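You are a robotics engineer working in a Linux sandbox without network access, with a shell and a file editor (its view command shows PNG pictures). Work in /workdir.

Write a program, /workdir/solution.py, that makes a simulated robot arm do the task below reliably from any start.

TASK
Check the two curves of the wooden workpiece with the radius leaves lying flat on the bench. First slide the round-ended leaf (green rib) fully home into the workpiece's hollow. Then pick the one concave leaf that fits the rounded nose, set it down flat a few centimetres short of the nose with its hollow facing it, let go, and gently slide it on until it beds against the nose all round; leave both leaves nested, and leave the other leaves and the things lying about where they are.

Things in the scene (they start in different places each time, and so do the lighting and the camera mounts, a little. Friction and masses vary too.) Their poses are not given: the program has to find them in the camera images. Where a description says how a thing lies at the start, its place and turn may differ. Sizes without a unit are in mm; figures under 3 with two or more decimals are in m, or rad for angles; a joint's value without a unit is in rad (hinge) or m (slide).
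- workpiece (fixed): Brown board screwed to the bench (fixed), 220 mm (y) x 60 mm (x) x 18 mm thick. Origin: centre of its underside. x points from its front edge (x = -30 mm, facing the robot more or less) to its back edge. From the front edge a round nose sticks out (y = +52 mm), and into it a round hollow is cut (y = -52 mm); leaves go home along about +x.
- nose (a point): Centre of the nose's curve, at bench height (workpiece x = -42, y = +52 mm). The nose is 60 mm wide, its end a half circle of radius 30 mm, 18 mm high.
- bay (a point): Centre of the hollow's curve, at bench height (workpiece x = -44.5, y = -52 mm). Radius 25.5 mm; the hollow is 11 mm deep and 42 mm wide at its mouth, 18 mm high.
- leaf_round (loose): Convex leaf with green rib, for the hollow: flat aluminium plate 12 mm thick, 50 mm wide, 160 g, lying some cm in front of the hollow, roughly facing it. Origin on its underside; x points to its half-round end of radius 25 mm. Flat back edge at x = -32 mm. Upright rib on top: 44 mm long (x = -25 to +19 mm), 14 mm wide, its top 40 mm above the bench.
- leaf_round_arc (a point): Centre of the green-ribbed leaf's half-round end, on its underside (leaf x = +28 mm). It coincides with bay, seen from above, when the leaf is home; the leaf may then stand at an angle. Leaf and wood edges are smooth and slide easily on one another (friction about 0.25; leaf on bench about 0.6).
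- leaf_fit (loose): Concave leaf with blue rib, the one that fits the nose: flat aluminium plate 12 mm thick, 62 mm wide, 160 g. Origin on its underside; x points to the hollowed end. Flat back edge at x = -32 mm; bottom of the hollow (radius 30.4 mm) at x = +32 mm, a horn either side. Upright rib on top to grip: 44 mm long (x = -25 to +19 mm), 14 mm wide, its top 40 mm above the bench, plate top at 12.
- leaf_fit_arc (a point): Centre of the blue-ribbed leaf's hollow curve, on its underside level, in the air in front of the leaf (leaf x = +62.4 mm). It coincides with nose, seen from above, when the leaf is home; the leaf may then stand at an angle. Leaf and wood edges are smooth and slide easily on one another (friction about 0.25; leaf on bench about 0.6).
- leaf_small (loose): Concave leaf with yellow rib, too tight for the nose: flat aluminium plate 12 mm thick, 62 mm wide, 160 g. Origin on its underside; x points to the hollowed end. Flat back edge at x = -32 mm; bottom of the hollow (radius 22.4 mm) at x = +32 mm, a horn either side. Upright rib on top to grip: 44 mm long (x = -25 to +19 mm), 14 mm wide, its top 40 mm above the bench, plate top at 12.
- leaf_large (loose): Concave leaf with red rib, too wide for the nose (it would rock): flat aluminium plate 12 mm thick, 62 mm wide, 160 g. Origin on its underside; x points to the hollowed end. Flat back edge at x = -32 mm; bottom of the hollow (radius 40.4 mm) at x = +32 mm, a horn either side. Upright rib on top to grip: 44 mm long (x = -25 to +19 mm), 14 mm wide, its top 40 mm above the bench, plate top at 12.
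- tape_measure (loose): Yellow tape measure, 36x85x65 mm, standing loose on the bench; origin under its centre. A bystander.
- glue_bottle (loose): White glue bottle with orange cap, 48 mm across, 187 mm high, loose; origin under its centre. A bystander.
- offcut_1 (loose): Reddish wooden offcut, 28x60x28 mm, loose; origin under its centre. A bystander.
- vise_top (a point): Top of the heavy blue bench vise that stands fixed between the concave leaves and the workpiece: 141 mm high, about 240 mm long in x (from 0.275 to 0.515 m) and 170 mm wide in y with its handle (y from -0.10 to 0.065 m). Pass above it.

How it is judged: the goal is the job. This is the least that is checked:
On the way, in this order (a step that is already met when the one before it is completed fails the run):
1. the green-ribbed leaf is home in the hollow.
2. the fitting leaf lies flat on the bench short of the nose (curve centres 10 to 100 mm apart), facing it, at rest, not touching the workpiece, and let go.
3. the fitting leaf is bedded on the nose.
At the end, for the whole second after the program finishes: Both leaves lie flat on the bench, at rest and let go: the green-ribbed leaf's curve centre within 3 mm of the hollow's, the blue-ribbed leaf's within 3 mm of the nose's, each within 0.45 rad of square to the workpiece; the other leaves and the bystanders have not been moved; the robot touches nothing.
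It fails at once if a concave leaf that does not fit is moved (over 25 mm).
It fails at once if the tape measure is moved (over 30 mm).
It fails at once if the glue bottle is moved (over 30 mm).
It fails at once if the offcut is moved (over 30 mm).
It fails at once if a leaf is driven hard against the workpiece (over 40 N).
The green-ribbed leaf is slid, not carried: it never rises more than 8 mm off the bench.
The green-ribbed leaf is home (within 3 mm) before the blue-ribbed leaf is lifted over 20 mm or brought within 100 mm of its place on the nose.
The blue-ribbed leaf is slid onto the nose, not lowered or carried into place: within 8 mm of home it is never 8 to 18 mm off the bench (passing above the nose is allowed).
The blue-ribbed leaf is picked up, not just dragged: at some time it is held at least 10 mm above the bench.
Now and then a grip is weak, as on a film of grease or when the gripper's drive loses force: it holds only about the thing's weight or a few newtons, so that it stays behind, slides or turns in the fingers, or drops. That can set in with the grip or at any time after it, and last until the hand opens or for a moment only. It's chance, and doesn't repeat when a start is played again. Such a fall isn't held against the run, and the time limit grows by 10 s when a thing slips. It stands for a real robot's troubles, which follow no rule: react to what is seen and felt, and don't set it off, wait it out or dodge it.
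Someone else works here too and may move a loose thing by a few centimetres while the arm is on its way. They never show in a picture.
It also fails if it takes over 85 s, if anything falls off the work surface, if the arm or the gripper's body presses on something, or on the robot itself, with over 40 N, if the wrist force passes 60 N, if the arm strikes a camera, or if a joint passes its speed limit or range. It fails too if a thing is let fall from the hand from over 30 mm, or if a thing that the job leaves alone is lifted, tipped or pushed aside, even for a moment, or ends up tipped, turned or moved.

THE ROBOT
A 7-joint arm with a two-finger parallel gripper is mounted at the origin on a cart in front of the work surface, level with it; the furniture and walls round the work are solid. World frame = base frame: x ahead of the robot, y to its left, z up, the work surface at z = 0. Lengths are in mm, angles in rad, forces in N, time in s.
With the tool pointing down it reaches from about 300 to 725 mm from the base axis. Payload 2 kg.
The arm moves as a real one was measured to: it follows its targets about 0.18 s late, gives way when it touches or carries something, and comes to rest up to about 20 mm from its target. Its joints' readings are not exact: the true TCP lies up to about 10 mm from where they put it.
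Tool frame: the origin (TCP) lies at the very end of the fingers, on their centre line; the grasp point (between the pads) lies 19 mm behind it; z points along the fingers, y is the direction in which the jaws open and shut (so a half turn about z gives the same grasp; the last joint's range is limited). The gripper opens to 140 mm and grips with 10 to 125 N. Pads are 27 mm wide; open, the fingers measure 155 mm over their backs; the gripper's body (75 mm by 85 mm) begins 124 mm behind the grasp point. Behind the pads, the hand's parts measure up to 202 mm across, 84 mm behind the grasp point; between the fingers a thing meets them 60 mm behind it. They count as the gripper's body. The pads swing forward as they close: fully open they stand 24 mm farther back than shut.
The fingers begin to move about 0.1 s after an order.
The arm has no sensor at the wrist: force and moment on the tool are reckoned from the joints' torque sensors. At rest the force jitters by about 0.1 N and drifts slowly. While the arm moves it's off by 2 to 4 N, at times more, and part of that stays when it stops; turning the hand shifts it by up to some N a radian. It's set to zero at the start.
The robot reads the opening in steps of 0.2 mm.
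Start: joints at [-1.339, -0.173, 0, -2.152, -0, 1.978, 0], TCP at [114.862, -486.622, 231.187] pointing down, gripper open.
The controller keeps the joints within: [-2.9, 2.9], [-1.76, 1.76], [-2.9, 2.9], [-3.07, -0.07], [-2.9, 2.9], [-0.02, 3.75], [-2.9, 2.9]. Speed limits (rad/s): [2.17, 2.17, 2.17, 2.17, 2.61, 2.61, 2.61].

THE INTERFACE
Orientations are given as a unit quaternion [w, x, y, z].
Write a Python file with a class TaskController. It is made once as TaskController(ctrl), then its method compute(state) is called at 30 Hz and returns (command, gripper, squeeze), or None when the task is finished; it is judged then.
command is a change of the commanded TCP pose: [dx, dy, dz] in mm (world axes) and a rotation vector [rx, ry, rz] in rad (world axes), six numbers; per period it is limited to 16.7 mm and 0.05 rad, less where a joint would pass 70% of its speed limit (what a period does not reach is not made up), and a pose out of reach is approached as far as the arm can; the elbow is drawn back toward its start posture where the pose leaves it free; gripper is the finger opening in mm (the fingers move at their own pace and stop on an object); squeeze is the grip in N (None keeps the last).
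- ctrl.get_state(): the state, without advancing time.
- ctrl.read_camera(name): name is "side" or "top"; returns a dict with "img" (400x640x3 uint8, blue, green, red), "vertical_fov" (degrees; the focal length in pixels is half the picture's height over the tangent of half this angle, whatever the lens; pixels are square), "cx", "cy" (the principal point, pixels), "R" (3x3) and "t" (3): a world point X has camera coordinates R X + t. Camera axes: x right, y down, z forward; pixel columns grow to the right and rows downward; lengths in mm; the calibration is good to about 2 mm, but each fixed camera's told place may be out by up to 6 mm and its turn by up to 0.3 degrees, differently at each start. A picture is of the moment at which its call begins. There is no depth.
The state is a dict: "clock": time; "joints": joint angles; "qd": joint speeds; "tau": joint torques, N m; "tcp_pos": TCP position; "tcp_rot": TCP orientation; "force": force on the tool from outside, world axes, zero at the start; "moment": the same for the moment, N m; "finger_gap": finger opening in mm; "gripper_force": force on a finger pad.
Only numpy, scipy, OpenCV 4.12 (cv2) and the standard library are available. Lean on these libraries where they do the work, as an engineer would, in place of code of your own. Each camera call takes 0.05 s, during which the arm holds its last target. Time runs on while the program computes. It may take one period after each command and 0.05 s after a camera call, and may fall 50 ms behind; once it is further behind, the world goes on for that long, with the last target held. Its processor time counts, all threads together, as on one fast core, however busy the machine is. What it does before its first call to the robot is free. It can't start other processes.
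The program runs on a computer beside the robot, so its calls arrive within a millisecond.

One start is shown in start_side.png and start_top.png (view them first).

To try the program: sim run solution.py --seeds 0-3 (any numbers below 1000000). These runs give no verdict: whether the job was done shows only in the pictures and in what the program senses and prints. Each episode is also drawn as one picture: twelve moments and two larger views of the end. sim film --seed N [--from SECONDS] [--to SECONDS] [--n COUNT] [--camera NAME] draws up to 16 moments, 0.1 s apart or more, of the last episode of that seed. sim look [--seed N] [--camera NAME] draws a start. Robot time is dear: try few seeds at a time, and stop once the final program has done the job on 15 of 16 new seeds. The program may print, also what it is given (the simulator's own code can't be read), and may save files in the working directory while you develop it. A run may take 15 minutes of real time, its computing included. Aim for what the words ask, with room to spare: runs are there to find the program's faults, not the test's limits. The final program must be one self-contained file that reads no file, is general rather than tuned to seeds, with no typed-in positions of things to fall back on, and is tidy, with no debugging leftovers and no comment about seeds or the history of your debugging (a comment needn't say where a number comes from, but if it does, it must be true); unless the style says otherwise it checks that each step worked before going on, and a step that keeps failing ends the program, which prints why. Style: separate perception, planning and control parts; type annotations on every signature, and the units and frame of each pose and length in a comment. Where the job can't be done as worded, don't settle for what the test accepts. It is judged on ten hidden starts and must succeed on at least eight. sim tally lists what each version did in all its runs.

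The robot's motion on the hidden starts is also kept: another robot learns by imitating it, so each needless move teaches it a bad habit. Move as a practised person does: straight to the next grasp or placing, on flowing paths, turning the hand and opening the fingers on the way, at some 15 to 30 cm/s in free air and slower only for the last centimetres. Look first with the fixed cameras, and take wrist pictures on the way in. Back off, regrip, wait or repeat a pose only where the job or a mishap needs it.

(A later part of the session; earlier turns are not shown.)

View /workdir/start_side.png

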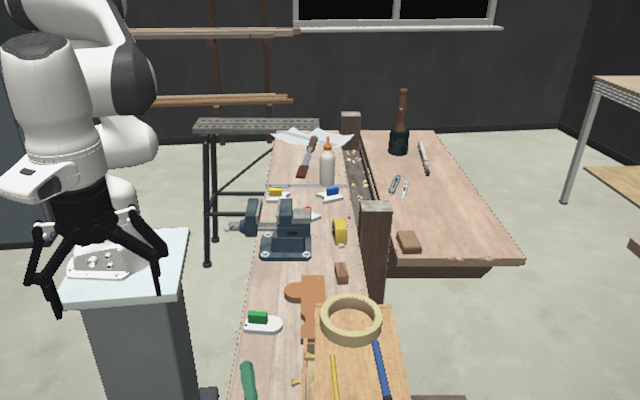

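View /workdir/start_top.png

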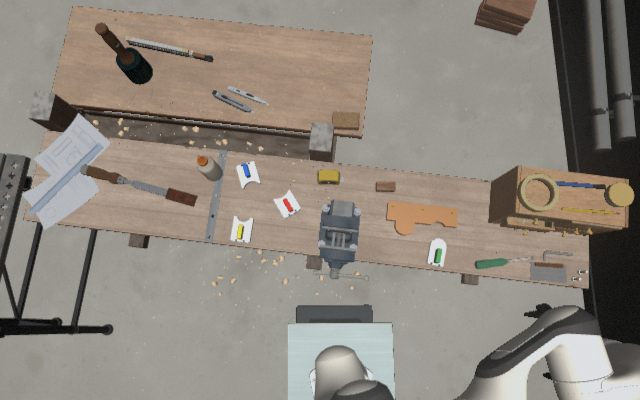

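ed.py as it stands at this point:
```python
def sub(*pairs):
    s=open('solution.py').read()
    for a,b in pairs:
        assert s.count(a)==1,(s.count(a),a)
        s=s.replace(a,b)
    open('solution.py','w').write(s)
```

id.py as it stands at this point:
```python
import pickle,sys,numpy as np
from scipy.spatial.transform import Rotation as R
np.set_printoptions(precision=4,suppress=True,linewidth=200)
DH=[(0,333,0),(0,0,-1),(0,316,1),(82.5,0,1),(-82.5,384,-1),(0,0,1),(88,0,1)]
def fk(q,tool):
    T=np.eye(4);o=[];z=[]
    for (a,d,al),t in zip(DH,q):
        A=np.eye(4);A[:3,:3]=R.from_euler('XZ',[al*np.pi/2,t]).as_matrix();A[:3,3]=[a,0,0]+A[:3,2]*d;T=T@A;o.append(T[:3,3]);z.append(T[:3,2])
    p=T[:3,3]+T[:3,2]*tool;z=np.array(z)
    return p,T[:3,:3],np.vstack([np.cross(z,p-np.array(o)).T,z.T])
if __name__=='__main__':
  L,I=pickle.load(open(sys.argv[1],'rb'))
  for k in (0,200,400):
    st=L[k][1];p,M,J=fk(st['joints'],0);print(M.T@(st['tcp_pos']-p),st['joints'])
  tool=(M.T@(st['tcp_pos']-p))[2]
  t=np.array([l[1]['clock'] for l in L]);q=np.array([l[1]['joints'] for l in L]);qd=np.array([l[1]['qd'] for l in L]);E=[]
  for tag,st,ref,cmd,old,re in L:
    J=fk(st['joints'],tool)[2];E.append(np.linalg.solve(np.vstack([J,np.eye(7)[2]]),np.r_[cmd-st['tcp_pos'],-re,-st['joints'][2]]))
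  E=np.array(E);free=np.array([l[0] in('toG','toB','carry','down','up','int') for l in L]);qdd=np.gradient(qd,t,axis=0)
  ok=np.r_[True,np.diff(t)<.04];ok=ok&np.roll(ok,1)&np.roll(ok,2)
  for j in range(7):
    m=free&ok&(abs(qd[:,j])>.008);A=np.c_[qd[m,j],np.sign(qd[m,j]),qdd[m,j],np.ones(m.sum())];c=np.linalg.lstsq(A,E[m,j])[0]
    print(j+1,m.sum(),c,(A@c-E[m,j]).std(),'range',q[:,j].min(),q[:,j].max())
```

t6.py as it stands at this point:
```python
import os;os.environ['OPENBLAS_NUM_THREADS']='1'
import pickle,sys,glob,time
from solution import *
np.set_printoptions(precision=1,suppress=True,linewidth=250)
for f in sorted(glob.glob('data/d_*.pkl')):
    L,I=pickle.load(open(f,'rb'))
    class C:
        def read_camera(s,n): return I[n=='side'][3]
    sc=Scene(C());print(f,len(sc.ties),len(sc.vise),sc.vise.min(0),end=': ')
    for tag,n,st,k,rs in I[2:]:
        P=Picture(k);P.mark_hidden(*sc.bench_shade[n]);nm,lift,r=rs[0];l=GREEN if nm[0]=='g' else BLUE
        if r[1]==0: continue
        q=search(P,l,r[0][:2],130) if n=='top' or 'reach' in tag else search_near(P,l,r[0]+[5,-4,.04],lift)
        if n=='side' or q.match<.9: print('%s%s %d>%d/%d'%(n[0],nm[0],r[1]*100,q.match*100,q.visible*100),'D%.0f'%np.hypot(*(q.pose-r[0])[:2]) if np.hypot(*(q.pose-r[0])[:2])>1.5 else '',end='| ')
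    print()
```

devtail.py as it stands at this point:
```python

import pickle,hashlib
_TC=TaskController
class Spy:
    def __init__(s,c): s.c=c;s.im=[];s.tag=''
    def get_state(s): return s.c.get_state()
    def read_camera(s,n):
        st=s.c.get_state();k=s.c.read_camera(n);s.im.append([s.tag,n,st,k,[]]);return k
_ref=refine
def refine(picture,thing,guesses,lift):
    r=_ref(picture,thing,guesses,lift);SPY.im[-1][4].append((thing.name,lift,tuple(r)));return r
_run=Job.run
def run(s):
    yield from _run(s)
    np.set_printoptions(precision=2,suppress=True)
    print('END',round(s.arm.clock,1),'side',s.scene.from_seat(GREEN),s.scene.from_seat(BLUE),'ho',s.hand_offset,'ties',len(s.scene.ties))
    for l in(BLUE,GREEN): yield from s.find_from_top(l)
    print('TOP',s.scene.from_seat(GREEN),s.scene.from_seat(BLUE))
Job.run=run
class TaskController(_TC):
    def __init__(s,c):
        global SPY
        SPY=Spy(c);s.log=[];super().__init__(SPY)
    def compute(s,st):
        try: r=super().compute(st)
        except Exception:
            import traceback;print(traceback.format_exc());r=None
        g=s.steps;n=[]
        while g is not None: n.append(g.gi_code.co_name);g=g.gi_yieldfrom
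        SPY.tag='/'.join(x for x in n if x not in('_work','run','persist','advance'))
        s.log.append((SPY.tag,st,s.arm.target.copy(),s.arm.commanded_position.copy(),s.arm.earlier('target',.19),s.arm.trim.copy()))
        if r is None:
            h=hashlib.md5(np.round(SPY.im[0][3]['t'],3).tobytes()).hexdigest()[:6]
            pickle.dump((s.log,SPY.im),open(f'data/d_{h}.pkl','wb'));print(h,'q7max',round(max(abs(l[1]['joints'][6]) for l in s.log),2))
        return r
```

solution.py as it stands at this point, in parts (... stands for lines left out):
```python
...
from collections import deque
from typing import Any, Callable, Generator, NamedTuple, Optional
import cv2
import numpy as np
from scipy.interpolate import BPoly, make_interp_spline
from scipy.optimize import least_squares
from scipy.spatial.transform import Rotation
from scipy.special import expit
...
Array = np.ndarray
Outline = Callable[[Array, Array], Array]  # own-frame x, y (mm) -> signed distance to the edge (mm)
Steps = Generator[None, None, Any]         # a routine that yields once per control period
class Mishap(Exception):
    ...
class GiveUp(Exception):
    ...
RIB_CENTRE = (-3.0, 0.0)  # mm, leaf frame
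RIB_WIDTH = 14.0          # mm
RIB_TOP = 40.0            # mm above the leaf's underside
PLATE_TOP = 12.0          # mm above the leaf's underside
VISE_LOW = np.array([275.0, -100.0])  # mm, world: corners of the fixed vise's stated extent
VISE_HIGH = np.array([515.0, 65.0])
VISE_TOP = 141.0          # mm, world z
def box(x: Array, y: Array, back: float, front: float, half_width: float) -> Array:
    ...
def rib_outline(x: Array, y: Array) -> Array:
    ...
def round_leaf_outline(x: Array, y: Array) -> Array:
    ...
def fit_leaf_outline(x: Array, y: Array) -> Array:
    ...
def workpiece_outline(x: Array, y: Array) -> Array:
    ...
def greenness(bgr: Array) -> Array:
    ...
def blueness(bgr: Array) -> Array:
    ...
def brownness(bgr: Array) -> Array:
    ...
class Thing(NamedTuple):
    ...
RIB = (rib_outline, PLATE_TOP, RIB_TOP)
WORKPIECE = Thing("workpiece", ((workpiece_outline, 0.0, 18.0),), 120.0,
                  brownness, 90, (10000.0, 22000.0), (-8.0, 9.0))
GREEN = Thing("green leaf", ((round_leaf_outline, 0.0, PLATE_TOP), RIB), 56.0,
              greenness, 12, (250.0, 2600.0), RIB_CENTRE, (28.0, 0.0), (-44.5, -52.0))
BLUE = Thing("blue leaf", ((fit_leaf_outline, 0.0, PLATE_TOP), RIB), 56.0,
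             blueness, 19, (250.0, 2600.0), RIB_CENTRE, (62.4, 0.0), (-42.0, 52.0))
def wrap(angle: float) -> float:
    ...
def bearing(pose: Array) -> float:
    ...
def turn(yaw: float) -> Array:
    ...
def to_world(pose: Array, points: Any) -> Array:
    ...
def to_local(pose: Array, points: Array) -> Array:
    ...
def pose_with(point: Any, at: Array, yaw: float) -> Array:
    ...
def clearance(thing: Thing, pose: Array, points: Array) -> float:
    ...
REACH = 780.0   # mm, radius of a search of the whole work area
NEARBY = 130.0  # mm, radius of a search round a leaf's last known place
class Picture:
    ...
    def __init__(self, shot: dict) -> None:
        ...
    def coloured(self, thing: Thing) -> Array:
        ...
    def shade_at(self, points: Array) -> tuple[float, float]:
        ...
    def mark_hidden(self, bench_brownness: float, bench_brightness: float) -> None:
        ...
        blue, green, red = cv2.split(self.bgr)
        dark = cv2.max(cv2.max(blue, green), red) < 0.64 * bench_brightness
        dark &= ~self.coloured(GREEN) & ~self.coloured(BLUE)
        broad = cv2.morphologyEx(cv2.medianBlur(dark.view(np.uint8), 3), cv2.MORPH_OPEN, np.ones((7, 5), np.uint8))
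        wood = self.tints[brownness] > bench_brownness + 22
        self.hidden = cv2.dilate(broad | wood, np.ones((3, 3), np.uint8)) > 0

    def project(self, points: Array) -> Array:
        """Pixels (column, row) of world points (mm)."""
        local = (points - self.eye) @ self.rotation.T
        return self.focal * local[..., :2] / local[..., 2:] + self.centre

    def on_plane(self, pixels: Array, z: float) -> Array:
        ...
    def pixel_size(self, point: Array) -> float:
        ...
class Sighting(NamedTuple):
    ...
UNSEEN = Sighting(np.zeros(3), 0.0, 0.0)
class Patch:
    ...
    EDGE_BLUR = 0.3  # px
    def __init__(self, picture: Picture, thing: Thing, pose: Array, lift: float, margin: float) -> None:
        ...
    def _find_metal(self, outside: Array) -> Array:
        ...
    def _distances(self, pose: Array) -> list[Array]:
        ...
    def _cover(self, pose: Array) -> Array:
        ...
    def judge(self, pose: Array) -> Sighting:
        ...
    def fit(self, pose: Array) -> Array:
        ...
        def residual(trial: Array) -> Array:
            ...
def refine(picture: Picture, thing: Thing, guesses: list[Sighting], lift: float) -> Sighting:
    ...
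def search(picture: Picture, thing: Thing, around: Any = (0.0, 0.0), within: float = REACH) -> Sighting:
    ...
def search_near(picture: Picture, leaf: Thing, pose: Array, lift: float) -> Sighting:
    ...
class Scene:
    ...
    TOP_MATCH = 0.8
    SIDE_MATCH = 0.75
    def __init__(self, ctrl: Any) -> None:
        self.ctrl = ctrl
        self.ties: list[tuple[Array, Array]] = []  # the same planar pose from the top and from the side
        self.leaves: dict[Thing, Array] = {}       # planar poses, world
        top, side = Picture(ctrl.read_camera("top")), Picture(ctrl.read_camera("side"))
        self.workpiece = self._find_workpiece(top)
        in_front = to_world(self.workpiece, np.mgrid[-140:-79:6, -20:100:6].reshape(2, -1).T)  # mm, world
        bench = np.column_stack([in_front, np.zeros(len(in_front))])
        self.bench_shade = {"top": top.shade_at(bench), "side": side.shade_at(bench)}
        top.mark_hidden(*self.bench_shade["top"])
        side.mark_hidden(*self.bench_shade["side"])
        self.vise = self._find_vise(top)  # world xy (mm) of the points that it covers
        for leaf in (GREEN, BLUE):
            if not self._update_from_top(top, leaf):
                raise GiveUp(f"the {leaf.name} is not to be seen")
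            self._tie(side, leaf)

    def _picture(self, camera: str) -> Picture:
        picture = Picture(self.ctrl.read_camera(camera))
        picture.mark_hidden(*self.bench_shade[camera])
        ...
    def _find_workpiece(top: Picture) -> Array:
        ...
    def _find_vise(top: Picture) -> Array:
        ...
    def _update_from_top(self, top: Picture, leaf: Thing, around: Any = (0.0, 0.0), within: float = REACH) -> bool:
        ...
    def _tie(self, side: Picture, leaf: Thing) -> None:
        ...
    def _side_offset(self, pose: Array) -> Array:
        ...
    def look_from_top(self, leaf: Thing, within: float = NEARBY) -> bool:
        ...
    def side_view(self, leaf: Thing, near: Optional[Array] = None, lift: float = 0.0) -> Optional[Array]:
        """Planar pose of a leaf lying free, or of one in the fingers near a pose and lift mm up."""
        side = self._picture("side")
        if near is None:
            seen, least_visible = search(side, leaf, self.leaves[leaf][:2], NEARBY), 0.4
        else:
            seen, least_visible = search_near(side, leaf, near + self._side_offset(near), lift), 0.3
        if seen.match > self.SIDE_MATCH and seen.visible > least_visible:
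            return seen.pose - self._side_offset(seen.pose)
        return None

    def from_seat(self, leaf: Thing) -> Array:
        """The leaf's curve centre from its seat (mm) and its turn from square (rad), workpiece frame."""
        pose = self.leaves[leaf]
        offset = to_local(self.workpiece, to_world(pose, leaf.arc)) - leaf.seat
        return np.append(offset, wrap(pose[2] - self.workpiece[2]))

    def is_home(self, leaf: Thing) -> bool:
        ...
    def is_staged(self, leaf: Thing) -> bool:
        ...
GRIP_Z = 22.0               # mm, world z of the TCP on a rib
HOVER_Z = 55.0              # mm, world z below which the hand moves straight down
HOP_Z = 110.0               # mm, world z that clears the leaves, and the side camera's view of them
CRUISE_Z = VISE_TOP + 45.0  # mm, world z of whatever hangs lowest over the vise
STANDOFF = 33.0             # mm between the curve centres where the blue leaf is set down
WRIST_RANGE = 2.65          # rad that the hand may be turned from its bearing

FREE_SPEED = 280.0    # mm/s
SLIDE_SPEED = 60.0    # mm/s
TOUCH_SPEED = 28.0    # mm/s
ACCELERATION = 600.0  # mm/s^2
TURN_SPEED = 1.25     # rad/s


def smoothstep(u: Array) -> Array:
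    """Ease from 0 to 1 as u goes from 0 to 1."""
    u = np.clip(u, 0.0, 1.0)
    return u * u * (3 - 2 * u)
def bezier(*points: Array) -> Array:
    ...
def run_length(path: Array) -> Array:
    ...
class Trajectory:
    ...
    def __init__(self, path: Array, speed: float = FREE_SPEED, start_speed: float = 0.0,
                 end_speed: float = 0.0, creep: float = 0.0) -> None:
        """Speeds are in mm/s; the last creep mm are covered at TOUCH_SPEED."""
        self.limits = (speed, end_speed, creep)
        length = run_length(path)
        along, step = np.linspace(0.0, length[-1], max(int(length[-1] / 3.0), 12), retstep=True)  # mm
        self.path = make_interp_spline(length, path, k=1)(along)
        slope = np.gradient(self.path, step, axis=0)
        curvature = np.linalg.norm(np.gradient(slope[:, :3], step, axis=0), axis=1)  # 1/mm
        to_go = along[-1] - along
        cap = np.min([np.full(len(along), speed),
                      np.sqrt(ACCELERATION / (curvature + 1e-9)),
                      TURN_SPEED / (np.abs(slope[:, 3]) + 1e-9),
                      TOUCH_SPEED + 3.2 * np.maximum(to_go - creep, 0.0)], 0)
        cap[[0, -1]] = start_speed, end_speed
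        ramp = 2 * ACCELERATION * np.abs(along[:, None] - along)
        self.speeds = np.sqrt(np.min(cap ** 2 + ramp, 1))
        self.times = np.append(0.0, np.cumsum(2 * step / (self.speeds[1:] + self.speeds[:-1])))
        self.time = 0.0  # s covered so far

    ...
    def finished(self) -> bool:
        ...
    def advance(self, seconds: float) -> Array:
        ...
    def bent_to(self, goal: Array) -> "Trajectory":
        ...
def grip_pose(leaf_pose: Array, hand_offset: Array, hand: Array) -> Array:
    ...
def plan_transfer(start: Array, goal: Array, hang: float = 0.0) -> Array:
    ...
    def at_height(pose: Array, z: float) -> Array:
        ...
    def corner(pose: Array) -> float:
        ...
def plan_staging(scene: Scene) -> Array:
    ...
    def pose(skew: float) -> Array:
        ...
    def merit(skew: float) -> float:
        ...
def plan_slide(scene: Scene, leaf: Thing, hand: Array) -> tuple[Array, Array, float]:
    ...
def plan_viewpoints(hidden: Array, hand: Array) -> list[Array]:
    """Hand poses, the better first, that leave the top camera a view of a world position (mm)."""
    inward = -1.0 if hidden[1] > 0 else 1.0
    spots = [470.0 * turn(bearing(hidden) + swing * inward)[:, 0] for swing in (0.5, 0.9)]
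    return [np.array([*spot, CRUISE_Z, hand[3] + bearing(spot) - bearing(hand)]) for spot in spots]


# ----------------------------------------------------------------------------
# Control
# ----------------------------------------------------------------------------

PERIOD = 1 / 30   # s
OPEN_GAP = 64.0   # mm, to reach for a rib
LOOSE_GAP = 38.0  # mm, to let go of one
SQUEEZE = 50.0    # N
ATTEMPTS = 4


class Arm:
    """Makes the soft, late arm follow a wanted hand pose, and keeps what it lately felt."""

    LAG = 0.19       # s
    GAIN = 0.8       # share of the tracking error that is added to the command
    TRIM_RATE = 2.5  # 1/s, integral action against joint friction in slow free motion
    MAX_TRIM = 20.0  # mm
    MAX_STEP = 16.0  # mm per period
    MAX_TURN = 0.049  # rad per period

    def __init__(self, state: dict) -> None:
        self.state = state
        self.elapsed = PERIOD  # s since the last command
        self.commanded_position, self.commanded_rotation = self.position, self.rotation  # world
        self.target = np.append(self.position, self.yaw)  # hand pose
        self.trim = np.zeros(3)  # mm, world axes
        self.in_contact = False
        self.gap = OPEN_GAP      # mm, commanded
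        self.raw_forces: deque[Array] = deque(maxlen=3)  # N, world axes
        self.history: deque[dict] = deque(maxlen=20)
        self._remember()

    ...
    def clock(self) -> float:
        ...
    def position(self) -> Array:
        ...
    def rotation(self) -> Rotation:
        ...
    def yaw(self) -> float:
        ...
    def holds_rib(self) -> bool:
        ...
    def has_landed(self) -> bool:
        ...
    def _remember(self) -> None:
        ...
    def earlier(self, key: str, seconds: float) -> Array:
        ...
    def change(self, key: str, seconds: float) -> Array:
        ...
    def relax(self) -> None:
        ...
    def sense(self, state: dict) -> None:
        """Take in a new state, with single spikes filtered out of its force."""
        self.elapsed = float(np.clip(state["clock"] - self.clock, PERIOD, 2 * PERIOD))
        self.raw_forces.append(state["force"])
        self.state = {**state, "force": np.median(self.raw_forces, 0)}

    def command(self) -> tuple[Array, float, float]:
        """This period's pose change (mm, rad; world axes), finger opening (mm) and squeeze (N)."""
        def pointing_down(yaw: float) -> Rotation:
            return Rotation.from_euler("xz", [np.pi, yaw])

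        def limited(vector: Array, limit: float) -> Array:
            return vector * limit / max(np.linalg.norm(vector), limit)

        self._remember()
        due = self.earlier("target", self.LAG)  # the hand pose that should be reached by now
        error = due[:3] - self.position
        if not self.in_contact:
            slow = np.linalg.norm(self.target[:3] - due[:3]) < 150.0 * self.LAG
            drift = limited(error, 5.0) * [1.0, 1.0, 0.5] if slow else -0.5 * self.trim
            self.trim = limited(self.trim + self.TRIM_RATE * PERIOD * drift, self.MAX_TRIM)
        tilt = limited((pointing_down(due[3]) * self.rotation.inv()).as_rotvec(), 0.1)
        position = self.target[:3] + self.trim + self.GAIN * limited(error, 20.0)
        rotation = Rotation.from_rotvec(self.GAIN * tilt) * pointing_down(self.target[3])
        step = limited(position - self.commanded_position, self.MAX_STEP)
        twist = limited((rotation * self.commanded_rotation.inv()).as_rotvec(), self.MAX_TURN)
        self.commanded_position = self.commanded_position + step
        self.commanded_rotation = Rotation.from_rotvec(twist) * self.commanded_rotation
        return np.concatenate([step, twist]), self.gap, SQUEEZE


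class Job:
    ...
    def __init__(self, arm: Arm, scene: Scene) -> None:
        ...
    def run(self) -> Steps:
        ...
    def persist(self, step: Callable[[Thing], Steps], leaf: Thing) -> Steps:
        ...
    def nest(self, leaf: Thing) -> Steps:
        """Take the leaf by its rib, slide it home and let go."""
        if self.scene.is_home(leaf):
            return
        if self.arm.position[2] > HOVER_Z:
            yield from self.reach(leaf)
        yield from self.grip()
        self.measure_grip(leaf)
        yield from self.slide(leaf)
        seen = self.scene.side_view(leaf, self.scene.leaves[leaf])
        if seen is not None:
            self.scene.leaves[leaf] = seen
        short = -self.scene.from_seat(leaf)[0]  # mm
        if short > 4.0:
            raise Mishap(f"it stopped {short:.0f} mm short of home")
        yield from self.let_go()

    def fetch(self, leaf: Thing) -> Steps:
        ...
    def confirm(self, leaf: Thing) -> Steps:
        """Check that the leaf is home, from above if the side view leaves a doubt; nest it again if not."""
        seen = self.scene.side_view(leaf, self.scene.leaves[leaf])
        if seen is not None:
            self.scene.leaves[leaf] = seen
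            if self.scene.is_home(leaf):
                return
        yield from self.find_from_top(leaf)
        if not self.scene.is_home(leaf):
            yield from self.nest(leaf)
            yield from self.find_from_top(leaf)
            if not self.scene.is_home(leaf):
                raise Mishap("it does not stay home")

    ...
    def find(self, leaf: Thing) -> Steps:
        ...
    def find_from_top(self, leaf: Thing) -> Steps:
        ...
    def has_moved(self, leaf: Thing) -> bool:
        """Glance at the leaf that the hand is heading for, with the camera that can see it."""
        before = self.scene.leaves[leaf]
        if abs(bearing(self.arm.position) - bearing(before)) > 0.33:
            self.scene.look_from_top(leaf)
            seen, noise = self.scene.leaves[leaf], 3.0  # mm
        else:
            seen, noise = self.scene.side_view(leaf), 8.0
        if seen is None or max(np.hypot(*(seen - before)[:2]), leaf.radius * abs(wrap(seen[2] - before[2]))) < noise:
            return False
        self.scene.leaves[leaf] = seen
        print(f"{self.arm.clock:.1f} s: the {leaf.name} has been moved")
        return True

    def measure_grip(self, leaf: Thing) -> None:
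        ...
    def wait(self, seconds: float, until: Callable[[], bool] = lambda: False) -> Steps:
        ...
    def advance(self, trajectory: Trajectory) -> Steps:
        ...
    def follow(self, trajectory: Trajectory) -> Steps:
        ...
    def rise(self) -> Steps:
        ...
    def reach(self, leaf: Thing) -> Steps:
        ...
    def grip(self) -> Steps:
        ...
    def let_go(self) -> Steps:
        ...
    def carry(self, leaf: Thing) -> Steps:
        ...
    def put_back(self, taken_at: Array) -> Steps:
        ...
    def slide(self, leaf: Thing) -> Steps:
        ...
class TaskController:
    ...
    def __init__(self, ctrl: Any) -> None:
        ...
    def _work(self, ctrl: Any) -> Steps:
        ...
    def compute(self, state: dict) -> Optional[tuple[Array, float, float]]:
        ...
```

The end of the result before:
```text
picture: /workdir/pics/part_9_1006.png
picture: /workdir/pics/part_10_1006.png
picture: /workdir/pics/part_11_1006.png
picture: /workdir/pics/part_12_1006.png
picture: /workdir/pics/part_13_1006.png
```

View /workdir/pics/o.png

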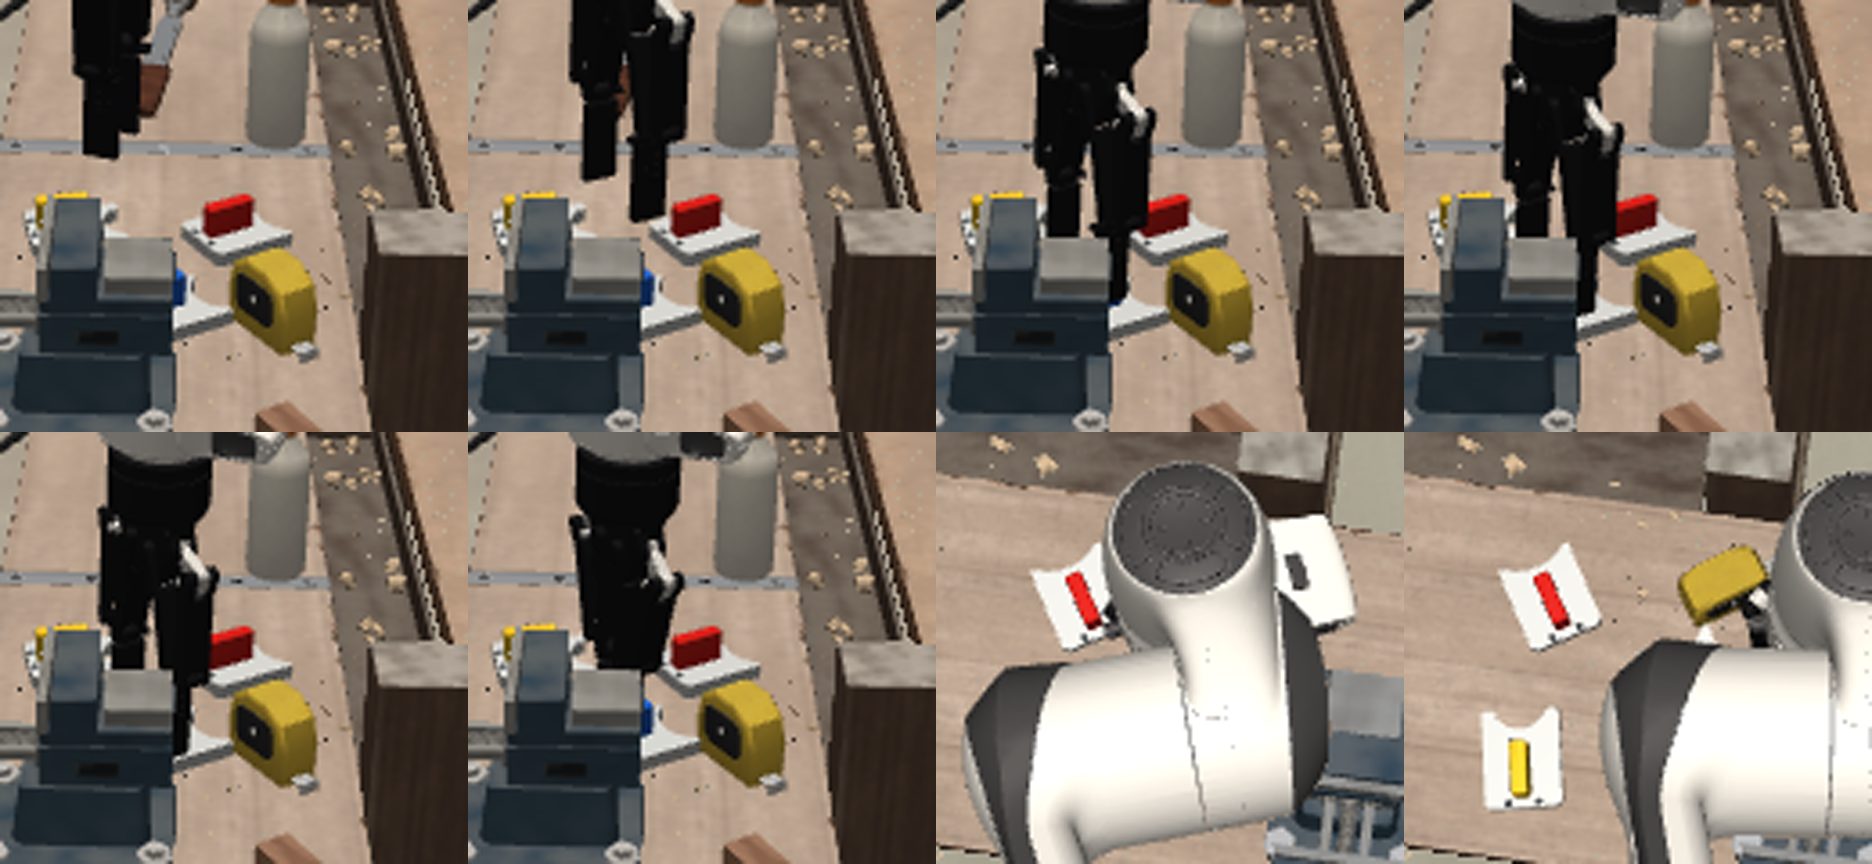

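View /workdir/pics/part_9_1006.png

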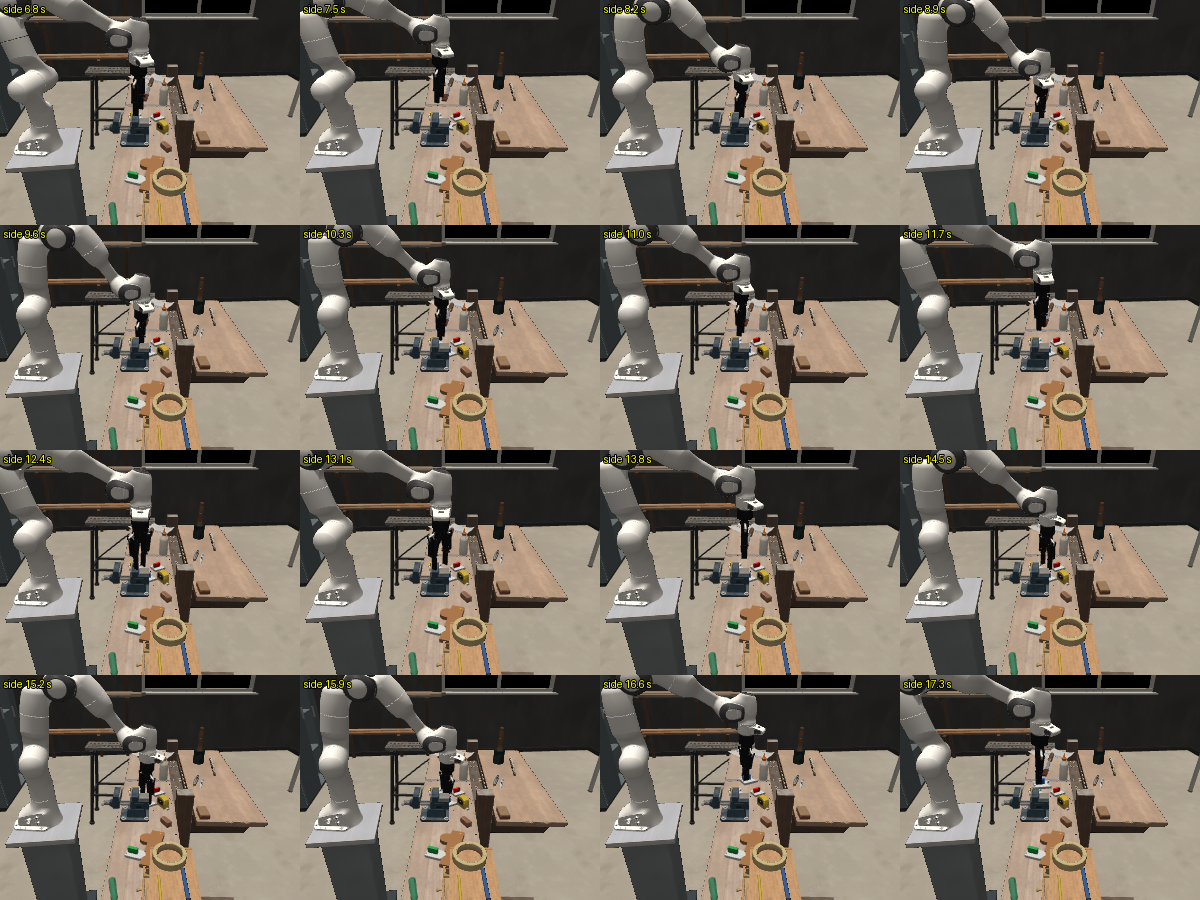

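```bash
cd /workdir; for t in "6.9 --to 7.6" "8.6 --to 8.8" "9.0 --to 9.3" "15.8 --to 16.8"; do sim film --seed 1006 --from $t --n 2 --camera side; done; for t in "6.7 --to 7.1" "7.4 --to 7.7" "8.0 --to 8.5" "1 --to 12.8"; do sim film --seed 1006 --from $t --n 2 --camera top; done; python3 - <<'E'
import cv2,numpy as np
o=[]
for k in range(14,22):
    im=cv2.imread(f'pics/part_{k}_1006.png')
    for a in(im[:,:600],im[:,600:]):
        if k==14 and not o: ref=a
        if k<18: print(cv2.absdiff(a,ref)[245:270,322:342].mean())
        o.append(cv2.resize(a[170:290,250:380] if k<18 else a[160:280,200:330],None,fx=3.6,fy=3.6,interpolation=cv2.INTER_CUBIC))
cv2.imwrite('pics/o.png',np.vstack([np.hstack(o[i:i+4]) for i in range(0,16,4)]))
E
```

View /workdir/pics/o.png

```text
picture: /workdir/pics/part_14_1006.png
picture: /workdir/pics/part_15_1006.png
picture: /workdir/pics/part_16_1006.png
picture: /workdir/pics/part_17_1006.png
picture: /workdir/pics/part_18_1006.png
picture: /workdir/pics/part_19_1006.png
picture: /workdir/pics/part_20_1006.png
picture: /workdir/pics/part_21_1006.png
0.0
0.0013333333333333333
0.0006666666666666666
0.0006666666666666666
0.0006666666666666666
5.732666666666667
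6.14
6.500666666666667
```

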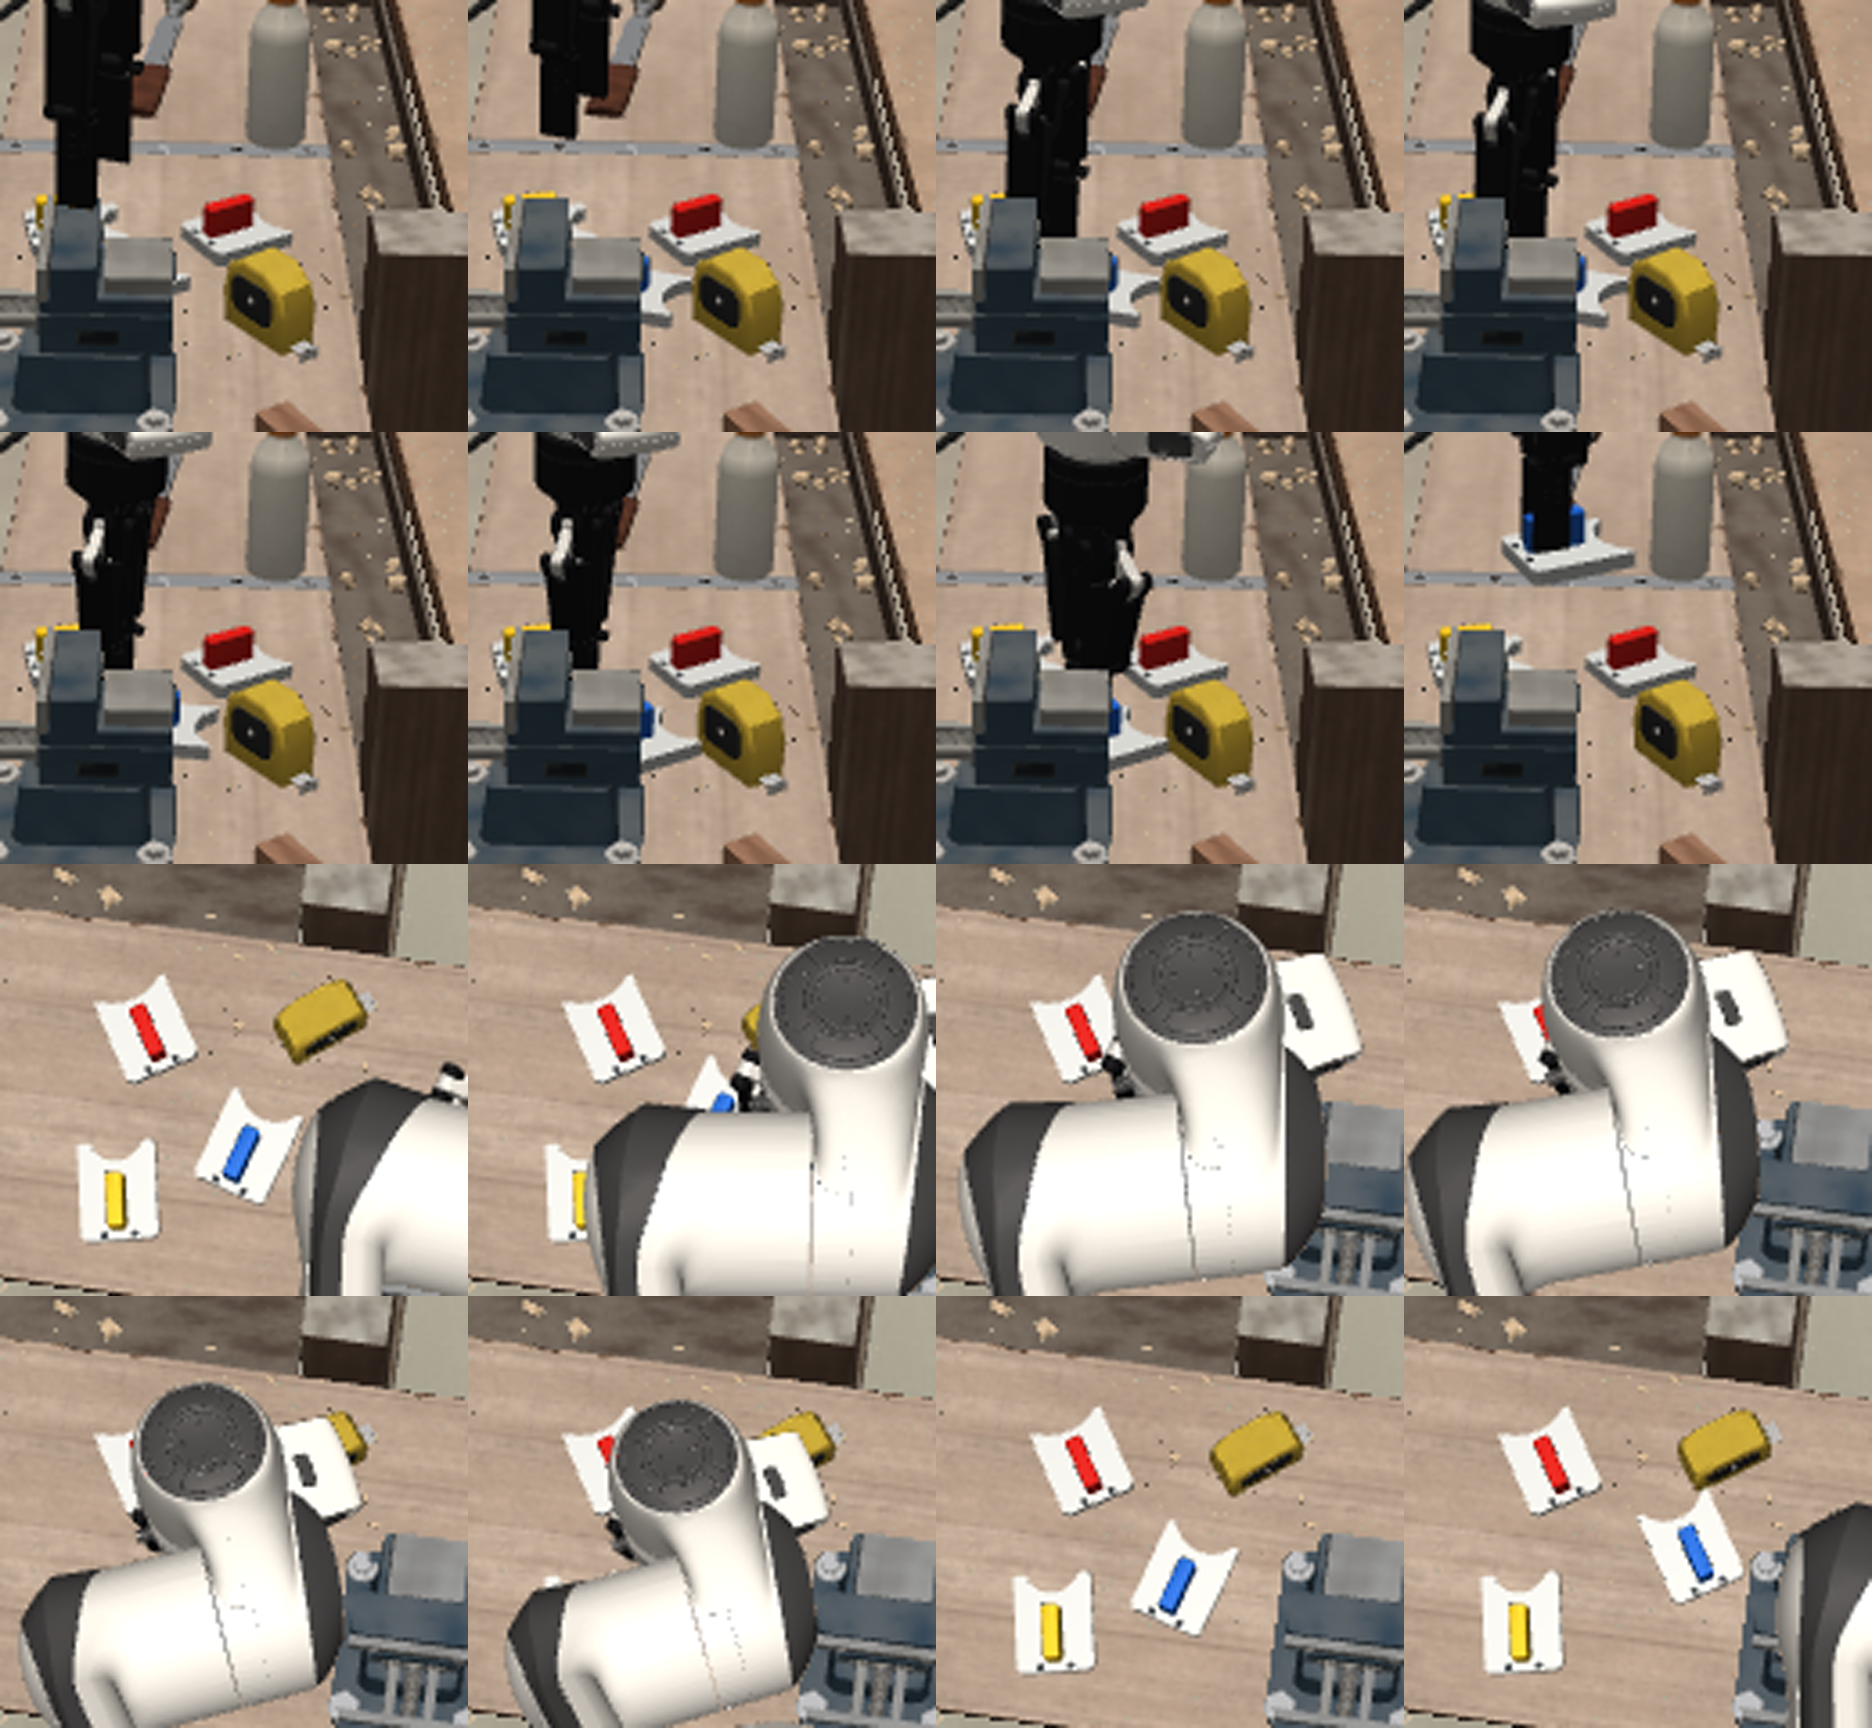

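```bash
cd /workdir; python3 - <<'E'
from ed import sub
s=open('solution.py').read()
def between(a,b): return s[s.index(a):s.index(b)]
sub(('SQUEEZE = 50.0 ','SQUEEZE = 30.0 '),
('TURN_SPEED = 1.25     # rad/s','TURN_SPEED = 1.25     # rad/s, of the hand and of the wrist joint'),
('''        to_go = along[-1] - along
''','''        swing = np.gradient(np.arctan2(self.path[:, 1], self.path[:, 0]), step)  # rad/mm, about the base
        turning = np.maximum(np.abs(slope[:, 3]), np.abs(slope[:, 3] - swing))   # rad/mm
        to_go = along[-1] - along  # mm
'''),
('TURN_SPEED / (np.abs(slope[:, 3]) + 1e-9)','TURN_SPEED / (turning + 1e-9)'),
(between('    MAX_TRIM = 20.0','    def __init__(self, state'),'''    MAX_TRIM = 25.0  # mm
    # Per period. The robot cuts short a step that is too fast, which would falsify the commanded pose kept here.
    MAX_STEP = 12.0    # mm
    MAX_TURN = 0.048   # rad, of the hand and of the wrist joint
    MAX_SWING = 0.035  # rad, about the base

'''),
(between('        step = limited(position','        self.commanded_position = self.commanded_position + step'),'''        step = position - self.commanded_position                         # mm, world axes
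        twist = (rotation * self.commanded_rotation.inv()).as_rotvec()    # rad, world axes
        swing = bearing(position) - bearing(self.commanded_position)      # rad
        self.backlog = max(np.linalg.norm(step) / self.MAX_STEP, abs(swing) / self.MAX_SWING,
                           max(np.linalg.norm(twist), abs(twist[2] - swing)) / self.MAX_TURN, 1.0) - 1.0
        step, twist = step / (1.0 + self.backlog), twist / (1.0 + self.backlog)
'''),
('''        self.elapsed = PERIOD  # s since the last command
''','''        self.elapsed = PERIOD  # s by which a trajectory is to advance in this period
        self.backlog = 0.0     # periods' worth of motion that the step limits have held back
'''),
('''        self.elapsed = float(np.clip(state["clock"] - self.clock, PERIOD, 2 * PERIOD))
''','''        self.elapsed = float(np.clip(state["clock"] - self.clock, PERIOD, 2 * PERIOD)) / max(self.backlog, 1.0)
'''),
('''    def project(self''','''    def differs_from(self, other: "Picture", point: Array, radius: float) -> bool:
        """Whether anything but the hand has changed within radius (mm) of a world point (mm)."""
        hand = cv2.morphologyEx((self.hidden ^ other.hidden).view(np.uint8), cv2.MORPH_OPEN, np.ones((3, 3), np.uint8))
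        region = np.zeros_like(hand)
        reach = radius / self.pixel_size(point)  # px
        cv2.ellipse(region, (tuple(self.project(point)), (2.0 * reach, 1.2 * reach), 0.0), 1, cv2.FILLED)
        watched = region > cv2.dilate(hand, np.ones((9, 9), np.uint8))
        return bool(np.sum(cv2.absdiff(self.bgr, other.bgr)[watched].max(1) > 20) >= 8)

    def project(self'''),
('''            self._tie(side, leaf)
''','''            self._tie(side, leaf)
        # Per leaf, a planar pose and a side picture taken while it lay there.
        self.references = {leaf: (pose, side) for leaf, pose in self.leaves.items()}
        self.last_side = side
'''),
('''        side = self._picture("side")
        if near''','''        side = self.last_side = self._picture("side")
        if near'''),
('''    def from_seat(''','''    def was_disturbed(self, leaf: Thing) -> bool:
        """Whether the last side picture shows a change round a leaf that is too hidden to be measured."""
        pose = self.leaves[leaf]
        earlier_pose, earlier = self.references[leaf]
        outdated = np.linalg.norm(pose[:2] - earlier_pose[:2]) > 3.0
        changed = not outdated and self.last_side.differs_from(earlier, np.append(pose[:2], RIB_TOP / 2), 80.0)
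        if outdated or changed:
            self.references[leaf] = (pose, self.last_side)
        return changed

    def from_seat('''),
('''            seen, noise = self.scene.side_view(leaf), 8.0
''','''            seen, noise = self.scene.side_view(leaf), 8.0
            if seen is None and self.arm.position[2] > HOP_Z and self.scene.was_disturbed(leaf):
                raise Mishap("it seems to have been moved while mostly out of sight")
'''),
('''        if seen is not None:
            self.scene.leaves[leaf] = seen
            if self.scene.is_home(leaf):
                return
''','''        if seen is not None:
            stayed = self.scene.is_home(leaf) and np.linalg.norm((seen - self.scene.leaves[leaf])[:2]) < 1.2
            if not stayed:
                self.scene.leaves[leaf] = seen
            if self.scene.is_home(leaf):
                return
'''))
E
cat > t9.py <<'E'
import pickle,glob
from solution import *
for f in sorted(glob.glob('data/d_*.pkl')):
    L,I=pickle.load(open(f,'rb'))
    class C:
        def read_camera(s,n): return I[n=='side'][3]
    sc=Scene(C());print(f,sc.leaves[BLUE].round(1),len(sc.ties),end=': ')
    for tag,n,st,k,rs in I[2:]:
        if n=='side' and tag.startswith('fetch/reach') and st['clock']<10 and st['tcp_pos'][2]>100:
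            P=Picture(k);P.mark_hidden(*sc.bench_shade[n]);print('%.1f z%d'%(st['clock'],st['tcp_pos'][2]),'CHG' if P.differs_from(sc.last_side,np.append(sc.leaves[BLUE][:2],20),80) else '-',end=' | ')
    print()
E
python3 t9.py
```

```text
data/d_151c5b.pkl [599.8 366.3  -1. ] 2: 7.6 z182 - | 7.9 z175 - | 8.2 z153 - | 8.6 z106 - | 
data/d_1fdbd2.pkl [5.111e+02 1.349e+02 1.000e-01] 1: 7.2 z184 - | 7.5 z184 - | 7.8 z176 CHG | 8.1 z108 CHG | 
data/d_308e6d.pkl [509.1 286.9   1.8] 2: 7.7 z177 - | 8.0 z160 - | 8.3 z122 - | 
data/d_3a0406.pkl [ 5.034e+02  1.706e+02 -1.000e-01] 1: 
data/d_43c17a.pkl [588.1 360.4   2.8] 2: 7.7 z181 - | 8.1 z173 CHG | 8.4 z160 CHG | 8.7 z133 CHG | 
data/d_50e4ce.pkl [ 4.984e+02  1.442e+02 -3.000e-01] 1: 
data/d_5fb989.pkl [ 6.204e+02  2.785e+02 -5.000e-01] 2: 7.3 z176 - | 7.6 z158 CHG | 8.0 z113 CHG | 
data/d_7b4aba.pkl [543.1 118.1  -2.1] 2: 7.2 z185 - | 7.5 z180 - | 7.8 z145 - | 
data/d_8447f5.pkl [632.8 229.7   1.2] 2: 
data/d_914ad1.pkl [ 4.240e+02  1.378e+02 -1.000e-01] 1: 7.5 z182 - | 7.8 z184 - | 8.1 z176 - | 8.4 z110 - | 
data/d_965be4.pkl [569.9 146.2   0. ] 2: 
data/d_98c950.pkl [6.092e+02 2.114e+02 2.000e-01] 2: 
data/d_ae784f.pkl [477.  212.2   2.5] 1: 8.2 z184 - | 8.6 z171 - | 8.9 z144 - | 
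data/d_b4633c.pkl [625.2 206.   -2.9] 2: 7.9 z184 - | 8.2 z184 - | 8.6 z180 CHG | 8.9 z167 CHG | 9.2 z131 CHG | 
data/d_b722c0.pkl [615.1 307.5   2.8] 2: 7.8 z178 - | 8.1 z164 - | 8.4 z140 - | 
data/d_d3352d.pkl [481.2 294.4  -2.9] 1: 8.3 z175 - | 8.7 z165 - | 9.0 z143 CHG |
```

```bash
cd /workdir; sed -i 's/for swing in (0.5, 0.9)/for swing in (0.62, 0.95)/' solution.py; cat solution.py devtail.py > dev.py; sim run dev.py --seeds 1004-1006 | grep -v drawn | tee o.txt; sim tally | tail -2; cat > jl.py <<'E'
import sys,pickle,numpy as np
from id import fk
for h in sys.argv[1:]:
    L,I=pickle.load(open(f'data/d_{h}.pkl','rb'));M=[]
    for k in range(1,len(L)-6):
        J=fk(L[k+5][1]['joints'],350.9)[2];J[:3]/=1000
        M.append(abs(np.linalg.pinv(J)@np.r_[(L[k][3]-L[k-1][3])/1000,0,0,np.clip(L[k][2][3]-L[k-1][2][3],-.035,.035)])*30/np.r_[[2.17]*4,[2.61]*3])
    print(h,np.max(M,0),'trim',np.abs([l[5] for l in L]).max(0),'gapforce',np.percentile([l[1]['gripper_force'] for l in L if 'carry' in l[0]],[0,50]),np.median([l[1]['finger_gap'] for l in L if 'carry' in l[0]]))
E
python3 jl.py $(grep q7max o.txt | awk '{print $1}')
```

```text
seed 1004: ran (24.09 s, 0.16 s of it while the program computed)
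  peaks (forces smoothed over 0.04 s; joint_speed as a share of its limit): {'wrist_N': 11.04, 'joint_speed': 0.4}; upsets: ['leaf_fit was moved 32 mm at 7.0 s']
  printed:
    7.0 s, blue leaf, attempt 1: it seems to have been moved while mostly out of sight
    green leaf seen 1.4 mm from home
    blue leaf seen 1.1 mm from home
    END 20.5 side [ 1.38 -0.32  0.02] [0.92 0.59 0.  ] ho [1.18 3.56] ties 2
    TOP [ 1.41 -0.33  0.02] [ 1.47 -0.3  -0.01]
    3d9443 q7max 1.12
seed 1005: ran (22.34 s, 0.12 s of it while the program computed)
  peaks (forces smoothed over 0.04 s; joint_speed as a share of its limit): {'wrist_N': 10.32, 'joint_speed': 0.54}
  printed:
    green leaf seen 1.1 mm from home
    blue leaf seen 0.8 mm from home
    END 18.9 side [ 1.08 -0.05 -0.01] [0.76 0.33 0.01] ho [0.8  3.44] ties 2
    TOP [ 1.16 -0.2  -0.01] [ 1.07 -0.36 -0.01]
    7b4aba q7max 2.41
seed 1006: ran (23.99 s, 0.12 s of it while the program computed)
  peaks (forces smoothed over 0.04 s; joint_speed as a share of its limit): {'wrist_N': 10.99, 'joint_speed': 0.36}; upsets: ['leaf_fit was moved 27 mm at 6.9 s']
  printed:
    7.0 s, blue leaf, attempt 1: it seems to have been moved while mostly out of sight
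    green leaf seen 0.9 mm from home
    blue leaf seen 0.4 mm from home
    END 20.4 side [ 0.8  -0.45 -0.06] [-0.18  0.39  0.01] ho [-1.22 -3.19] ties 1
    TOP [ 0.8  -0.44 -0.06] [ 0.41 -0.45 -0.02]
    496736 q7max 0.71
3 run
version 13, dev.py: 3 runs, on seeds 1004-1006; peak wrist force 11 N, highest fall 0 mm, largest shift of a thing to be left alone 0 mm
The program as it stands hasn't run.
3d9443 [0.1716 0.4502 0.1901 0.5856 0.1154 0.3668 0.5806] trim [4.9059 3.9032 3.7265] gapforce [29.9189 29.9325] 12.579999999999998
7b4aba [0.1652 0.4317 0.2184 0.4996 0.1307 0.37   0.6183] trim [3.9834 3.4106 5.3055] gapforce [29.4026 29.6024] 12.765
496736 [0.1855 0.4713 0.2191 0.5357 0.1133 0.4187 0.2766] trim [4.7779 4.3046 3.8861] gapforce [31.3892 31.408 ] 12.579999999999998
```

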